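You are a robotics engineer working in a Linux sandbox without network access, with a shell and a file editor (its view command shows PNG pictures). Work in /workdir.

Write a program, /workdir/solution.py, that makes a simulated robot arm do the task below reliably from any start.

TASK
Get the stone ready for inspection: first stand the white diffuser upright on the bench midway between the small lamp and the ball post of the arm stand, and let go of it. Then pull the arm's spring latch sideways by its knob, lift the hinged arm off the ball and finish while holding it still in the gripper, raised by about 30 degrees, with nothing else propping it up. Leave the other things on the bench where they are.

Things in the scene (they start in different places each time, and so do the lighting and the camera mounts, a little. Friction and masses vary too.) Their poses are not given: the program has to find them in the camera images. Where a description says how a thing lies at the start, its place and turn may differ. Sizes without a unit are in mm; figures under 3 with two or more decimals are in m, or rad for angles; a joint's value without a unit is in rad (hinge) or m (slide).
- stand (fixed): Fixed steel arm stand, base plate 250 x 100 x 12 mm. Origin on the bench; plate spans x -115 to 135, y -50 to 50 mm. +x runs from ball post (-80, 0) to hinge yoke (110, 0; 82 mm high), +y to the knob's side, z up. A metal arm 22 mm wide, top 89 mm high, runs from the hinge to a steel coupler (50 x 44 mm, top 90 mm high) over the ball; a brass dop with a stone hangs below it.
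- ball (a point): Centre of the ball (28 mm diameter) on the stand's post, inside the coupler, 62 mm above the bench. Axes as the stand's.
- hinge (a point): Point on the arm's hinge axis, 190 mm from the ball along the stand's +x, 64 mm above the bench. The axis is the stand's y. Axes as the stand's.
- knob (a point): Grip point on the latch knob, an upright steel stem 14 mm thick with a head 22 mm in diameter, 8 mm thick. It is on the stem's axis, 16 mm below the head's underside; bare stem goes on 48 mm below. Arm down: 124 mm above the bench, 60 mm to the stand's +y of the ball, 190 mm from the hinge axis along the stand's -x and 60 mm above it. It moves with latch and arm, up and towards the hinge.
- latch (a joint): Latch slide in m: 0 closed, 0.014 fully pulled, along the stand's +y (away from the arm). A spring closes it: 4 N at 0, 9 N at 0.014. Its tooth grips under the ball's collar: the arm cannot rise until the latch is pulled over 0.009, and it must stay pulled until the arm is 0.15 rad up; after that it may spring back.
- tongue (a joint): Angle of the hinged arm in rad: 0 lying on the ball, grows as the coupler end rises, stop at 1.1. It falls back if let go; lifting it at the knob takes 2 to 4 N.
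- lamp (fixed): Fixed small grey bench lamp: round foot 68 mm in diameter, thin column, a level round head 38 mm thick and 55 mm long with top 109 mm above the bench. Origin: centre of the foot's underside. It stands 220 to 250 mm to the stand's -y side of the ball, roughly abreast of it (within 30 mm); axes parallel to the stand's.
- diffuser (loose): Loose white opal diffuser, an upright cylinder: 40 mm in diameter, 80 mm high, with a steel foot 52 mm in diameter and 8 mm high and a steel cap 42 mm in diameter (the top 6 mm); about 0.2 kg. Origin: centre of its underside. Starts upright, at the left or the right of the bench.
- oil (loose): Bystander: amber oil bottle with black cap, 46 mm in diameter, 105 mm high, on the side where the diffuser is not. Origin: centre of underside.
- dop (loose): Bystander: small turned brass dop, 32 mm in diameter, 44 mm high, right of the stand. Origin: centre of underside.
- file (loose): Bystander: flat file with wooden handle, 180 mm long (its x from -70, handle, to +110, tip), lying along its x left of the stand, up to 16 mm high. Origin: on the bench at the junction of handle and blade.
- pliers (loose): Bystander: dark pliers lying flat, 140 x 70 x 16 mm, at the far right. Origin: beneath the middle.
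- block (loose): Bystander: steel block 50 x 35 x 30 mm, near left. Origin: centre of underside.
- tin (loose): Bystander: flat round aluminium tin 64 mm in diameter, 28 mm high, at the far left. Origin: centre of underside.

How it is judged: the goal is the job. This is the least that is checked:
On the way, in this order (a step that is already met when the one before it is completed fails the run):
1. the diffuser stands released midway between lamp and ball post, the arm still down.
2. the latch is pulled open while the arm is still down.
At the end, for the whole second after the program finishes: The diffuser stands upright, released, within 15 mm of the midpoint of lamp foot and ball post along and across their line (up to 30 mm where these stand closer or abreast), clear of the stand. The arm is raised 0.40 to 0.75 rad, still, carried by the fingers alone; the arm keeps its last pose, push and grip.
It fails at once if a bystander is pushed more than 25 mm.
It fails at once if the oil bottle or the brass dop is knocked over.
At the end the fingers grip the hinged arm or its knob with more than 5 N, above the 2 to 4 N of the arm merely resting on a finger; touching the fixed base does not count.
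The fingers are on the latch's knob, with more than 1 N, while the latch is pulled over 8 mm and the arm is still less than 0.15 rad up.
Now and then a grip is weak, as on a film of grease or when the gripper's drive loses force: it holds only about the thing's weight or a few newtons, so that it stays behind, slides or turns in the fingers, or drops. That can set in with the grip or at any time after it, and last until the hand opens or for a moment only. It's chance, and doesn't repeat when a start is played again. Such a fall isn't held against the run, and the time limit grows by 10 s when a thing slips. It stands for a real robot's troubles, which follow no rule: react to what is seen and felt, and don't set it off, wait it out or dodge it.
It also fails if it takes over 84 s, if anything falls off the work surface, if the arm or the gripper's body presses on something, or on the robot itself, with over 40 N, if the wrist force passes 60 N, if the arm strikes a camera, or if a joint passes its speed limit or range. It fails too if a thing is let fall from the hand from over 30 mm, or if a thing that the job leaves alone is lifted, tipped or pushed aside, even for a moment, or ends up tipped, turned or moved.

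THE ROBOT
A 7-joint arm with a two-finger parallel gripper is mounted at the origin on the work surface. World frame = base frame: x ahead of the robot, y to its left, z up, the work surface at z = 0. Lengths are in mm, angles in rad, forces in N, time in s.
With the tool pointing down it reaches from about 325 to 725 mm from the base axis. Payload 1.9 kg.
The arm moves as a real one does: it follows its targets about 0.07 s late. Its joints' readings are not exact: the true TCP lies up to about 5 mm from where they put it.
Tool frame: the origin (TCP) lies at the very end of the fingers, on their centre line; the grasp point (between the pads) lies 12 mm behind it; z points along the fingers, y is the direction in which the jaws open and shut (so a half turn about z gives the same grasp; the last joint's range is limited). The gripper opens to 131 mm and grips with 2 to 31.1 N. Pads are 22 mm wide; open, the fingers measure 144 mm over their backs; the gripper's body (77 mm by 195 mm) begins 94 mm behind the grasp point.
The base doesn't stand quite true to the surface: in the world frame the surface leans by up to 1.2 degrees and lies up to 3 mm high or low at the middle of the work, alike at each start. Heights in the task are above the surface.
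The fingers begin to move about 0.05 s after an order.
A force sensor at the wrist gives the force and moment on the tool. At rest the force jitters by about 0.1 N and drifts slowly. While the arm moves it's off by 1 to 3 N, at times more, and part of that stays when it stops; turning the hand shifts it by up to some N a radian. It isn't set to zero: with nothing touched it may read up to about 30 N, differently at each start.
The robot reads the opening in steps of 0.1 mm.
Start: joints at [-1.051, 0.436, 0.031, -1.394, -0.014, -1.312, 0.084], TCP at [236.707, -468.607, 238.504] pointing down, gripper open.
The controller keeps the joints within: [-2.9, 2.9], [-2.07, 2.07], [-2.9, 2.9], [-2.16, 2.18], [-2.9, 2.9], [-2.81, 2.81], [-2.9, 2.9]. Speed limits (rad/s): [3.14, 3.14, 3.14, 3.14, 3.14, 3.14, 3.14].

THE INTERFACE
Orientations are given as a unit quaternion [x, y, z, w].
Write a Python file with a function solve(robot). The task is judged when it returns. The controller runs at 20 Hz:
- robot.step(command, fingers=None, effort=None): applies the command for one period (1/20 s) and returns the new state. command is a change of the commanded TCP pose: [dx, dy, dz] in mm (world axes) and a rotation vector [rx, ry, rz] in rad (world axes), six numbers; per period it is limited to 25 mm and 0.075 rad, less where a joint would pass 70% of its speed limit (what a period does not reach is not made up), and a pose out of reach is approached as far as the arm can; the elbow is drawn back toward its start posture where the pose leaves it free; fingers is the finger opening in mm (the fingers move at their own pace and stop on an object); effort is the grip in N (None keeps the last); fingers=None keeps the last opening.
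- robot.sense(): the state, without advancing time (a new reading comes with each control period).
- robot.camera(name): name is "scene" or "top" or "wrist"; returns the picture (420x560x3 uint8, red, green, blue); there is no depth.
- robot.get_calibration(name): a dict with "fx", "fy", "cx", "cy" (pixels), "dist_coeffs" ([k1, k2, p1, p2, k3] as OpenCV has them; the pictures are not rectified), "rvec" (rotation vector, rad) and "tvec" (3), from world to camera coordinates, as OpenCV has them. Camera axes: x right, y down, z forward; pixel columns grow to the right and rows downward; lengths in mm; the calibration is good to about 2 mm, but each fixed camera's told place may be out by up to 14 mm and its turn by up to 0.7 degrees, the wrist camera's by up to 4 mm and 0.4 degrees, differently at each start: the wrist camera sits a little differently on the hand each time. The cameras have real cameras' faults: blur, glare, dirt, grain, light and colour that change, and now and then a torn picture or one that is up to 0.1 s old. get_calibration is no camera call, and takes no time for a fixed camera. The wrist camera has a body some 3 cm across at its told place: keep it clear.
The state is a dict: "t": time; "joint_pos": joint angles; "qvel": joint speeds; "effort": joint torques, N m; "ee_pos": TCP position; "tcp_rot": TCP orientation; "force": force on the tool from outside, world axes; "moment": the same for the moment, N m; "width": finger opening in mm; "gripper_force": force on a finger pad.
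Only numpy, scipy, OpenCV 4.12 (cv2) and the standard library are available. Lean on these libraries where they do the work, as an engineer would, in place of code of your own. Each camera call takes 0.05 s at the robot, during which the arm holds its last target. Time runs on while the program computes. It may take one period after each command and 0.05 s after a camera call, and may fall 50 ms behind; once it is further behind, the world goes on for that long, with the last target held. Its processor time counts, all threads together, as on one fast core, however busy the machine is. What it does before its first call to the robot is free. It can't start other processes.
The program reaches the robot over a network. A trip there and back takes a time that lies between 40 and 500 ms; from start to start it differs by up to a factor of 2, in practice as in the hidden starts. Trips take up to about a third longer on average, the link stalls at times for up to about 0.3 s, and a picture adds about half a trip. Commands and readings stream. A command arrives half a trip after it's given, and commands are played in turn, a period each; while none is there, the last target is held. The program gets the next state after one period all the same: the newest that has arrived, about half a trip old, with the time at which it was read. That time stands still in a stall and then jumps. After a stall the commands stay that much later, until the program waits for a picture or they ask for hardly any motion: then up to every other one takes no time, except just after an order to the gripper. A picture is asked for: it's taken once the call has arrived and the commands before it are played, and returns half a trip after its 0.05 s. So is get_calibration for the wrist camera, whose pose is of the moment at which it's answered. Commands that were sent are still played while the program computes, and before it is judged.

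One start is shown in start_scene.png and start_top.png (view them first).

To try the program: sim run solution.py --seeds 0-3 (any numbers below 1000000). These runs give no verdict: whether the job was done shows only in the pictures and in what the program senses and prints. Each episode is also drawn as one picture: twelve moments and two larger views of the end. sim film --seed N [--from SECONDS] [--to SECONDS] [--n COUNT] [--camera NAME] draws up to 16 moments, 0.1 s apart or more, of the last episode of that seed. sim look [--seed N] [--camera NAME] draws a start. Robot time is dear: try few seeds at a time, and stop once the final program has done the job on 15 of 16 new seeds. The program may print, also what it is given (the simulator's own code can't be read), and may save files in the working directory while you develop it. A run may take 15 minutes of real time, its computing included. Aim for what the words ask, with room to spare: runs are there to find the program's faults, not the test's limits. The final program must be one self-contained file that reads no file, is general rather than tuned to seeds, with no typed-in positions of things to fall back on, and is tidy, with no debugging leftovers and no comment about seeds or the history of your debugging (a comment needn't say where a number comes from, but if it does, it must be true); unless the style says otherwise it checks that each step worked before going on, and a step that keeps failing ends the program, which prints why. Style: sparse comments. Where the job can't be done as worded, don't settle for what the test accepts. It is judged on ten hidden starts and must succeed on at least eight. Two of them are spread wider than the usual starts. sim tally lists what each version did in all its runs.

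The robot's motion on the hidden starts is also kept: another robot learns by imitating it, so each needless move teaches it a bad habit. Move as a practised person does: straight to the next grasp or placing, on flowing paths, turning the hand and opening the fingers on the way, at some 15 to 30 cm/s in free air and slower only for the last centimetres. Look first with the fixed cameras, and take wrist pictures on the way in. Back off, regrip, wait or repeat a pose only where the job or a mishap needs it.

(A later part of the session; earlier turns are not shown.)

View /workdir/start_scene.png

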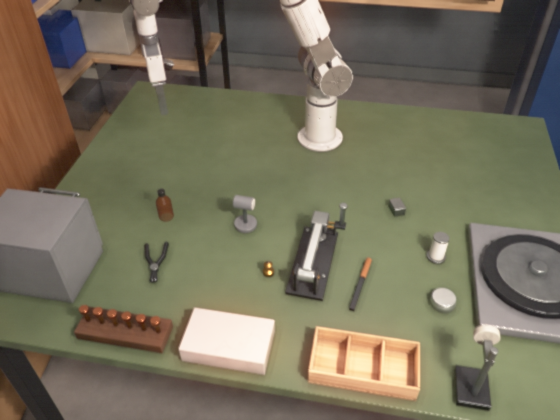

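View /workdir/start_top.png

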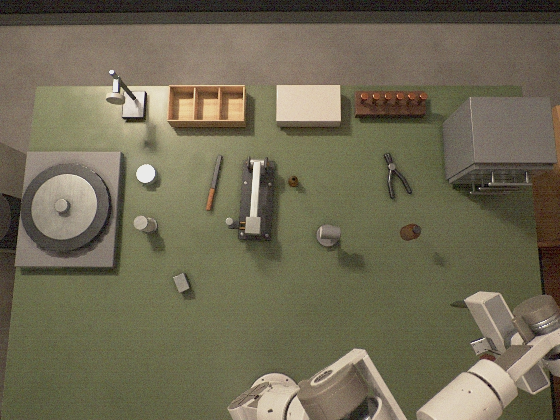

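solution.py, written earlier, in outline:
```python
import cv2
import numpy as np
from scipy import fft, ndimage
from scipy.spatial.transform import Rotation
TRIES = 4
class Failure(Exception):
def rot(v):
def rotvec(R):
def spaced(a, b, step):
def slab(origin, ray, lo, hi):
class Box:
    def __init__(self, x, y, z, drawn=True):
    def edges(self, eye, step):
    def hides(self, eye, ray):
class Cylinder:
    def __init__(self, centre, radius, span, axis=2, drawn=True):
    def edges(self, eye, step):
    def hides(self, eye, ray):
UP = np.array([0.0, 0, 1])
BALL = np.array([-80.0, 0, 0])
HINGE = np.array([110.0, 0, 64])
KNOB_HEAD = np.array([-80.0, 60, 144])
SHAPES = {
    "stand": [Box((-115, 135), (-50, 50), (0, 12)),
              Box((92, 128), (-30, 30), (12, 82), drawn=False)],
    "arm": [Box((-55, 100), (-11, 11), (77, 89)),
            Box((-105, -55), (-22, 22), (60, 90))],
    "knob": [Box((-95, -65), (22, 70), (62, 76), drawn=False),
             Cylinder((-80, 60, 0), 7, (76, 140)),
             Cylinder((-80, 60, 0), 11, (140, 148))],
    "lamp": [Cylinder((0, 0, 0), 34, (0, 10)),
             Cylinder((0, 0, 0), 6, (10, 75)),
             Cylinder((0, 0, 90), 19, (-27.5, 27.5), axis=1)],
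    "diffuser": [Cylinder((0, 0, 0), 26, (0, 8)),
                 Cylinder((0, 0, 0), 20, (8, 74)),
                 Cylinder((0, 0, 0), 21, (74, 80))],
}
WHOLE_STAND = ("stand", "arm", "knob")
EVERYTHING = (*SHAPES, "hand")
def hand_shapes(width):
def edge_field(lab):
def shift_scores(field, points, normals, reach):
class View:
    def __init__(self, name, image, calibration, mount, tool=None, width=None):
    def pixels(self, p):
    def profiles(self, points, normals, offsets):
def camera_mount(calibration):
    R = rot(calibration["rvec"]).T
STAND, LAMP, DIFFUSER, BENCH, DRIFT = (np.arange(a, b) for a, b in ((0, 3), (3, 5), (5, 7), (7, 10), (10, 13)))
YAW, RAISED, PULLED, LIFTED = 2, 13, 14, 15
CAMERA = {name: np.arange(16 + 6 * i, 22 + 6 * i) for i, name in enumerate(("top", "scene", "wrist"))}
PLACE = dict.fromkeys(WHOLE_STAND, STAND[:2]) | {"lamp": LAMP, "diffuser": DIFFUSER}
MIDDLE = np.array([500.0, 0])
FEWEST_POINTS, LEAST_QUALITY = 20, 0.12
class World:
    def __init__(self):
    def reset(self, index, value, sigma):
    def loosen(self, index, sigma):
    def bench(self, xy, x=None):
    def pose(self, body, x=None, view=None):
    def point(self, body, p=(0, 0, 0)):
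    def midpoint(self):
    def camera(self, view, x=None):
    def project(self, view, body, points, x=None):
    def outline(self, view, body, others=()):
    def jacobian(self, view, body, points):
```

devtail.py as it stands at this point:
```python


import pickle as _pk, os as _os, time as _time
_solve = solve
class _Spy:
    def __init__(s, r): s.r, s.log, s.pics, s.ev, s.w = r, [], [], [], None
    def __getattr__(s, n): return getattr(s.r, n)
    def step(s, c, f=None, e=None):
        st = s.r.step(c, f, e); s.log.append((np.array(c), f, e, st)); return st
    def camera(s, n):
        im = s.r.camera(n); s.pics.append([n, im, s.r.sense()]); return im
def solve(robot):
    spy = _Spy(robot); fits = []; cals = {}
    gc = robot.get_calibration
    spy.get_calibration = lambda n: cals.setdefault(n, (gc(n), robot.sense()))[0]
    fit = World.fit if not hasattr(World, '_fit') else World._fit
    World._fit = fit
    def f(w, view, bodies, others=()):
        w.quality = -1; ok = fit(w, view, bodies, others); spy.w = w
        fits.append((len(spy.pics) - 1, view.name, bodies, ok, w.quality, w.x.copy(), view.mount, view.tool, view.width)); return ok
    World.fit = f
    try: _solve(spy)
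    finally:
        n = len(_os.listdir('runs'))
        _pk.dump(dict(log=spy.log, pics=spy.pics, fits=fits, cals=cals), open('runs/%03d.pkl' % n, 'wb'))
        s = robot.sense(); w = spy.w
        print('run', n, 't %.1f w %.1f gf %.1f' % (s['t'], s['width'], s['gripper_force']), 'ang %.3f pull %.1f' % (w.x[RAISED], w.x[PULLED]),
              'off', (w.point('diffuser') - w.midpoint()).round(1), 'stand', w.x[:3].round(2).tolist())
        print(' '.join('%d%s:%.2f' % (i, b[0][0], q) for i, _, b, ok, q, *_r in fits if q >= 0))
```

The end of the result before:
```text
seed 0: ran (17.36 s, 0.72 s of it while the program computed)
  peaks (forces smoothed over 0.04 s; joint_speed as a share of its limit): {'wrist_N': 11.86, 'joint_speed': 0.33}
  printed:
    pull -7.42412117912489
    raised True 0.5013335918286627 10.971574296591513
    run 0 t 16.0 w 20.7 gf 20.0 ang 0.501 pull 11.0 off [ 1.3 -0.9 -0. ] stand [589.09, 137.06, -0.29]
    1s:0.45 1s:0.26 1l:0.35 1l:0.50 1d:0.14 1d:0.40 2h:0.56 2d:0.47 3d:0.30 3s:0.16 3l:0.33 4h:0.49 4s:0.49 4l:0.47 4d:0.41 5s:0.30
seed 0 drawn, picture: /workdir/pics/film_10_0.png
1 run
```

```bash
cd /workdir; cat > show.py <<'E'
import sys,pickle
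from solution import *
np.set_printoptions(suppress=True,linewidth=200)
def load(n): return pickle.load(open('runs/%03d.pkl'%int(n),'rb'))
def overlays(D,k=1.5):
    last={f[0]:f for f in D['fits']}; ims=[]
    for i,f in last.items():
        if f[1]!='wrist': continue
        v=View('wrist',D['pics'][i][1],D['cals']['wrist'][0],*f[6:9]); w=World(); w.x=f[5]
        im=cv2.resize(D['pics'][i][1][...,::-1],None,fx=k,fy=k,interpolation=cv2.INTER_CUBIC)
        for b in EVERYTHING:
            for u in w.outline(v,b,EVERYTHING)[1]: cv2.circle(im,tuple(np.rint((u+.5)*k-.5).astype(int).tolist()),1,(0,0,255),-1)
        ims.append(im)
    return ims
def plot(D):
    L=D['log']; t=np.array([l[3]['t'] for l in L]); F=np.array([l[3]['force'] for l in L]); F-=F[:5].mean(0)
    P=np.array([l[3]['ee_pos'] for l in L]); W=1680; im=np.full((560,W,3),255,np.uint8); X=lambda t_:(t_/t[-1]*(W-20)+10)
    def line(y,y0,sc,c): cv2.polylines(im,[np.c_[X(t),y0-y*sc].astype(np.int32)],False,c,1,cv2.LINE_AA)
    for s in range(int(t[-1])+1): cv2.line(im,(int(X(s)),0),(int(X(s)),560),(225,)*3); cv2.putText(im,str(s),(int(X(s)),12),0,.4,(0,0,0))
    for f in range(-10,11,2): line(0*t+f,170,14,(200,)*3 if f else (90,)*3)
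    for i,c in enumerate([(0,0,255),(0,160,0),(255,0,0)]): line(F[:,i],170,14,c)
    line(P[:,2],550,1,(255,0,0)); line(np.array([l[3]['width'] for l in L]),550,2,(0,0,0)); line(np.array([l[3]['gripper_force'] for l in L]),550,5,(0,140,255))
    line(np.array([np.linalg.norm(l[0][:3])*20 for l in L]),550,.7,(200,0,200))
    return im
if __name__=='__main__':
    D=load(sys.argv[1]); ims=overlays(D)
    if len(ims)%2: ims.append(ims[0]*0)
    cv2.imwrite('m.png',np.vstack([np.hstack(ims[i:i+2]) for i in range(0,min(len(ims),8),2)]+[plot(D)]))
    for f in D['fits']:
        if f[4]>=0: print(f[0],f[2][0],round(f[4],2),f[5][:7].round(1),f[5][7:16].round(3),f[5][-6:-3].round(1))
E
python3 show.py 0; python3 -c "
from show import *
D=load(0)
for l in D['log'][-85:]:
    s=l[3];print(round(s['t'],2),l[0][:3].round(1),l[1],s['ee_pos'].round(1),s['force'].round(1),round(s['width'],1),round(s['gripper_force'],1))
"
```

View /workdir/m.png

View /workdir/pics/film_10_0.png

```text
1 stand 0.45 [598.8 133.2  -0.3   0.    0.    0.    0. ] [ 0.134 -0.004 -0.006  0.     0.     0.     0.     0.002  0.   ] [0. 0. 0.]
1 stand 0.26 [592.5 134.9  -0.3   0.    0.    0.    0. ] [ 0.459 -0.008 -0.009  0.     0.     0.     0.     0.002  0.   ] [0. 0. 0.]
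1 lamp 0.35 [589.2 134.1  -0.3 461.6 -61.9   0.    0. ] [ 0.29  -0.01  -0.007  0.     0.     0.     0.     0.003  0.   ] [0. 0. 0.]
1 lamp 0.5 [591.  133.4  -0.3 469.  -61.8   0.    0. ] [ 0.296 -0.021 -0.009  0.     0.     0.    -0.     0.001  0.   ] [0. 0. 0.]
1 diffuser 0.14 [ 589.8  133.4   -0.3  467.8  -61.8  498.8 -350.6] [ 0.285 -0.02  -0.009  0.     0.     0.    -0.     0.001 -0.   ] [0. 0. 0.]
1 diffuser 0.4 [ 590.2  135.    -0.3  468.   -60.3  493.9 -351.7] [ 0.147 -0.019 -0.006  0.     0.     0.    -0.     0.002 -0.009] [0. 0. 0.]
2 hand 0.56 [ 590.2  135.    -0.3  468.   -60.3  493.9 -351.7] [ 0.147 -0.019 -0.006  0.     0.     0.    -0.     0.002 -0.009] [ 2.  -1.8  1. ]
2 diffuser 0.47 [ 593.2  135.8   -0.3  470.8  -59.5  497.5 -350.9] [-0.202 -0.014 -0.003 -0.47  -0.046  0.564 -0.     0.002 -0.009] [ 2.1 -1.9  1. ]
3 diffuser 0.3 [593.7 136.2  -0.3 471.1 -59.2 493.8  49.6] [-0.074 -0.011 -0.002 -0.356  0.157 -0.641 -0.     0.002 26.001] [ 2.3 -1.9  1.1]
3 stand 0.16 [591.5 131.7  -0.3 469.8 -63.4 494.5  51.5] [-0.042 -0.011 -0.004  0.436  2.02   0.254 -0.001  0.004 26.706] [ 2.2 -1.8  1.1]
3 lamp 0.33 [591.7 132.4  -0.3 468.5 -60.6 495.4  50.5] [-0.085 -0.01  -0.006  1.444  1.032  1.808  0.     0.008 27.865] [ 2.3 -2.1  1. ]
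4 hand 0.49 [591.8 132.2  -0.3 468.5 -60.7 491.8  47.3] [-0.154 -0.01  -0.007  1.426  1.014  1.783  0.     0.008  0.   ] [ 2.3 -2.2  1.1]
4 stand 0.49 [590.4 135.3  -0.3 468.1 -61.3 491.8  47.3] [-0.522 -0.011 -0.01   1.748 -0.852  3.601  0.001 -0.003  0.   ] [ 2.1 -2.5  0.9]
4 lamp 0.47 [588.8 137.4  -0.3 467.8 -61.2 491.8  47.3] [-0.577 -0.013 -0.01   0.611  1.125  2.798  0.001 -0.009  0.   ] [ 2.3 -2.2  1. ]
4 diffuser 0.41 [589.  136.9  -0.3 468.  -61.6 491.4  48. ] [-0.58  -0.013 -0.01   0.819  0.712  2.76   0.    -0.01   0.   ] [ 2.3 -2.2  1. ]
5 stand 0.3 [589.1 137.1  -0.3 467.9 -61.6 491.4  48.1] [-0.537 -0.012 -0.009  1.642  1.951  3.344  0.501 10.972  0.001] [ 2.2 -2.2  1. ]
11.42 [ 0.1  0.  -0.3] None [521.  215.4 178.9] [  4.1   9.2 -16.7] 66.0 0.0
11.46 [ 0.2  0.1 -1. ] None [520.9 215.5 178.8] [  4.5   9.5 -16.6] 66.0 0.0
11.52 [ 0.5  0.3 -2.3] None [520.9 215.6 178.8] [  4.1   9.6 -16.6] 66.0 0.0
11.57 [ 0.8  0.4 -3.7] None [520.9 215.7 178.7] [  4.2   9.6 -16.5] 66.0 0.0
11.62 [ 1.2  0.6 -5.3] None [521.1 216.1 178.5] [  3.9   9.5 -16.5] 66.0 0.0
11.68 [ 1.5  0.7 -6.6] None [521.4 216.7 177.4] [  3.9   9.1 -16.2] 66.0 0.0
11.72 [ 1.7  0.6 -7.4] None [521.9 217.2 175.7] [  4.    9.3 -16. ] 66.0 0.0
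11.77 [ 1.8  0.  -7.8] None [522.4 217.9 172.1] [  3.7   9.2 -16. ] 66.0 0.0
11.82 [ 1.8 -0.4 -7.4] None [523.4 218.3 166.7] [  4.2   9.1 -16.3] 66.0 0.0
11.87 [ 1.6 -0.5 -6.5] None [524.3 219.  160.5] [  2.9   9.2 -16.1] 66.0 0.0
11.92 [ 1.3 -0.4 -5.3] None [526.9 219.6 153.3] [  5.    9.9 -15.5] 66.0 0.0
11.97 [ 1.  -0.3 -4.2] None [529.4 218.6 144.8] [  4.7   9.7 -16.8] 66.0 0.0
12.02 [ 0.8 -0.2 -3.4] None [531.  217.4 136.6] [  4.7   8.6 -17.4] 66.0 0.0
12.07 [ 0.7 -0.2 -2.9] None [531.9 217.9 129.8] [  4.7   9.3 -16.9] 66.0 0.0
12.12 [ 0.6 -0.2 -2.5] None [532.7 218.4 124.2] [  4.5   9.8 -16.9] 66.0 0.0
12.17 [ 0.5 -0.1 -1.9] None [533.6 218.1 119.9] [  4.2   9.6 -17.2] 66.0 0.0
12.22 [ 0.2 -0.1 -1. ] None [534.7 217.5 116.9] [  4.1   9.5 -16.5] 66.0 0.0
12.27 [ 0.1 -0.  -0.3] None [535.7 217.4 114.6] [  4.    9.5 -16.6] 66.0 0.0
12.32 [0. 0. 0.] 0 [536.5 217.3 111.9] [  4.2   9.9 -16.6] 66.0 0.0
12.37 [0. 0. 0.] None [536.8 217.1 110.3] [  4.5   9.8 -16.9] 66.0 0.0
12.42 [0. 0. 0.] None [537.  216.8 109. ] [  3.9   9.8 -17.1] 66.0 0.0
12.47 [0. 0. 0.] None [537.3 216.5 108.7] [  4.2  10.  -16.6] 66.0 0.0
12.52 [0. 0. 0.] None [537.5 216.2 109. ] [  4.5   9.8 -16.8] 61.4 0.0
12.57 [0. 0. 0.] None [537.5 216.  109.1] [  4.4   9.8 -16.6] 52.7 0.0
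12.61 [0. 0. 0.] None [537.3 215.9 109. ] [  4.3   9.7 -16.5] 44.4 0.0
12.67 [0. 0. 0.] None [537.2 216.1 109. ] [  4.    9.5 -16.5] 32.2 0.0
12.72 [0. 0. 0.] None [536.7 215.1 109. ] [  3.5   5.8 -17.2] 21.5 2.0
12.77 [0. 0. 0.] None [536.7 214.2 109. ] [  2.6   8.5 -16.8] 20.7 20.0
12.82 [ 0.1  0.2 -0. ] None [536.6 214.4 108.9] [  3.    7.1 -14.5] 20.7 20.0
12.87 [ 0.2  0.6 -0. ] None [536.7 214.3 108.9] [  2.5   7.7 -15.1] 20.7 20.0
12.93 [ 0.3  1.1 -0. ] None [536.7 214.3 108.9] [  2.4   6.9 -14.6] 20.7 20.0
12.97 [ 0.4  1.3 -0. ] None [536.7 214.3 108.9] [  2.3   6.6 -14.6] 20.7 20.0
13.02 [ 0.4  1.4 -0. ] None [536.7 214.4 108.9] [  2.1   6.2 -14.2] 20.7 20.0
13.07 [ 0.4  1.4 -0. ] None [536.8 214.7 108.8] [  1.4   5.9 -13.9] 20.7 20.0
13.12 [ 0.4  1.4 -0. ] None [537.1 215.9 108.8] [  0.9   5.6 -13.6] 20.7 20.0
13.17 [ 0.4  1.4 -0. ] None [537.5 217.2 108.8] [  0.8   5.4 -13.2] 20.7 20.0
13.22 [ 0.4  1.3 -0. ] None [537.8 218.2 108.7] [  0.5   4.8 -13. ] 20.7 20.0
13.27 [ 0.3  1.1 -0. ] None [538.1 219.2 108.7] [  0.1   4.6 -13. ] 20.7 20.0
13.32 [ 0.2  0.6 -0. ] None [538.4 220.3 108.7] [  0.3   3.9 -12.6] 20.7 20.0
13.36 [ 0.1  0.2 -0. ] None [538.7 221.1 108.6] [ -0.1   4.  -12.4] 20.7 20.0
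13.42 [0. 0. 0.] None [539.  222.2 108.6] [ -0.4   3.8 -11.9] 20.7 20.0
13.47 [0. 0. 0.] None [539.3 223.2 108.6] [ -0.8   3.4 -11.7] 20.7 20.0
13.52 [0. 0. 0.] None [539.4 223.7 108.6] [ -0.7   3.6 -11.4] 20.7 20.0
13.57 [0. 0. 0.] None [539.5 223.9 108.6] [ -1.    3.3 -11.6] 20.7 20.0
13.62 [0. 0. 0.] None [539.5 223.8 108.6] [ -0.8   3.3 -11.6] 20.7 20.0
13.67 [0. 0. 0.] None [539.5 223.7 108.6] [ -0.6   3.3 -11.8] 20.7 20.0
13.72 [0. 0. 0.] None [539.4 223.7 108.6] [ -0.9   3.2 -11.8] 20.7 20.0
13.77 [0. 0. 0.] None [539.4 223.7 108.6] [ -0.8   3.3 -11.6] 20.7 20.0
13.82 [0. 0. 0.] None [539.4 223.7 108.6] [ -0.5   3.2 -11.8] 20.7 20.0
13.87 [ 0.1 -0.   0.3] None [539.4 223.7 108.6] [ -0.8   3.2 -11.7] 20.7 20.0
13.92 [ 0.2 -0.1  0.8] None [539.4 223.7 108.6] [ -0.9   3.2 -11.8] 20.7 20.0
13.97 [ 0.4 -0.1  1.2] None [539.4 223.7 108.6] [ -0.8   3.1 -11.8] 20.7 20.0
14.02 [ 0.5 -0.1  1.7] None [539.4 223.7 108.6] [ -0.5   3.1 -11.9] 20.7 20.0
14.07 [ 0.6 -0.2  2.1] None [539.3 223.6 108.6] [  0.7   2.8 -14.1] 20.7 20.0
14.11 [ 0.8 -0.2  2.4] None [539.2 223.5 108.6] [  1.    3.  -15.6] 20.7 20.0
14.17 [ 0.9 -0.2  2.7] None [538.7 223.  108.7] [  1.8   2.9 -19.2] 20.7 20.0
14.22 [ 1.1 -0.3  3. ] None [538.7 222.8 109.3] [  1.9   2.5 -19.9] 20.7 20.0
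14.27 [ 1.2 -0.3  3.3] None [539.2 222.7 111.2] [  1.4   2.2 -19.5] 20.7 20.0
14.31 [ 1.4 -0.4  3.5] None [540.  222.6 113.4] [  1.4   3.  -18.9] 20.7 20.0
14.37 [ 1.5 -0.4  3.7] None [541.  222.4 116.6] [  0.8   2.9 -19. ] 20.7 20.0
14.42 [ 1.7 -0.4  3.8] None [542.  222.2 119.5] [  1.    3.1 -19. ] 20.7 20.0
14.47 [ 1.8 -0.5  3.9] None [543.2 221.9 122.8] [  0.8   3.  -18.4] 20.7 20.0
14.52 [ 2.  -0.5  3.9] None [544.5 221.6 126.3] [  0.2   3.5 -18.3] 20.7 20.0
14.57 [ 2.1 -0.6  4. ] None [546.  221.3 130. ] [  0.1   2.8 -17.9] 20.7 20.0
14.62 [ 2.2 -0.6  4. ] None [547.7 220.9 133.8] [ -0.5   3.  -18. ] 20.7 20.0
14.66 [ 2.3 -0.6  3.9] None [549.1 220.6 137. ] [ -1.2   3.2 -17.8] 20.7 20.0
14.72 [ 2.4 -0.7  3.8] None [551.4 220.1 141.7] [ -1.1   2.9 -17.3] 20.7 20.0
14.76 [ 2.5 -0.7  3.7] None [553.1 219.7 145. ] [ -1.4   3.4 -16.9] 20.7 20.0
14.82 [ 2.5 -0.7  3.6] None [555.7 219.1 149.8] [ -2.1   3.7 -16.4] 20.7 20.0
14.87 [ 2.5 -0.7  3.5] None [558.  218.5 153.8] [ -2.4   3.4 -16.9] 20.7 20.0
14.92 [ 2.5 -0.7  3.3] None [560.4 218.  157.7] [ -2.4   3.1 -16.3] 20.7 20.0
14.97 [ 2.4 -0.7  3.1] None [562.8 217.4 161.5] [ -2.9   3.6 -15. ] 20.7 20.0
15.02 [ 2.4 -0.7  2.9] None [565.3 216.8 165.3] [ -3.4   3.2 -15.5] 20.7 20.0
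15.07 [ 2.3 -0.6  2.6] None [567.9 216.1 168.9] [ -3.3   4.1 -14.2] 20.7 20.0
15.12 [ 2.1 -0.6  2.4] None [570.4 215.5 172.3] [ -3.3   4.  -14. ] 20.7 20.0
15.17 [ 1.9 -0.5  2.1] None [572.9 214.9 175.5] [ -3.9   4.4 -13.5] 20.7 20.0
15.22 [ 1.7 -0.5  1.8] None [575.7 214.2 178.9] [ -3.6   4.1 -12.9] 20.7 20.0
15.27 [ 1.5 -0.4  1.5] None [577.6 213.9 181.2] [ -3.5   3.8 -13. ] 20.7 20.0
15.32 [ 1.2 -0.3  1.2] None [579.7 213.3 183.6] [ -4.    3.7 -12.6] 20.7 20.0
15.37 [ 0.9 -0.3  0.9] None [581.7 212.8 185.8] [ -3.9   3.7 -12.2] 20.7 20.0
15.42 [ 0.6 -0.2  0.5] None [583.5 212.4 187.7] [ -4.4   3.6 -11.2] 20.7 20.0
15.47 [ 0.2 -0.1  0.2] None [585.  212.  189.3] [ -4.1   3.8 -11.2] 20.7 20.0
15.52 [0. 0. 0.] None [586.2 211.7 190.5] [ -4.6   3.6 -10.7] 20.7 20.0
15.57 [0. 0. 0.] None [587.1 211.5 191.4] [ -4.1   3.8 -10.4] 20.7 20.0
15.62 [0. 0. 0.] None [587.7 211.4 192. ] [-4.   3.8 -9.8] 20.7 20.0
```

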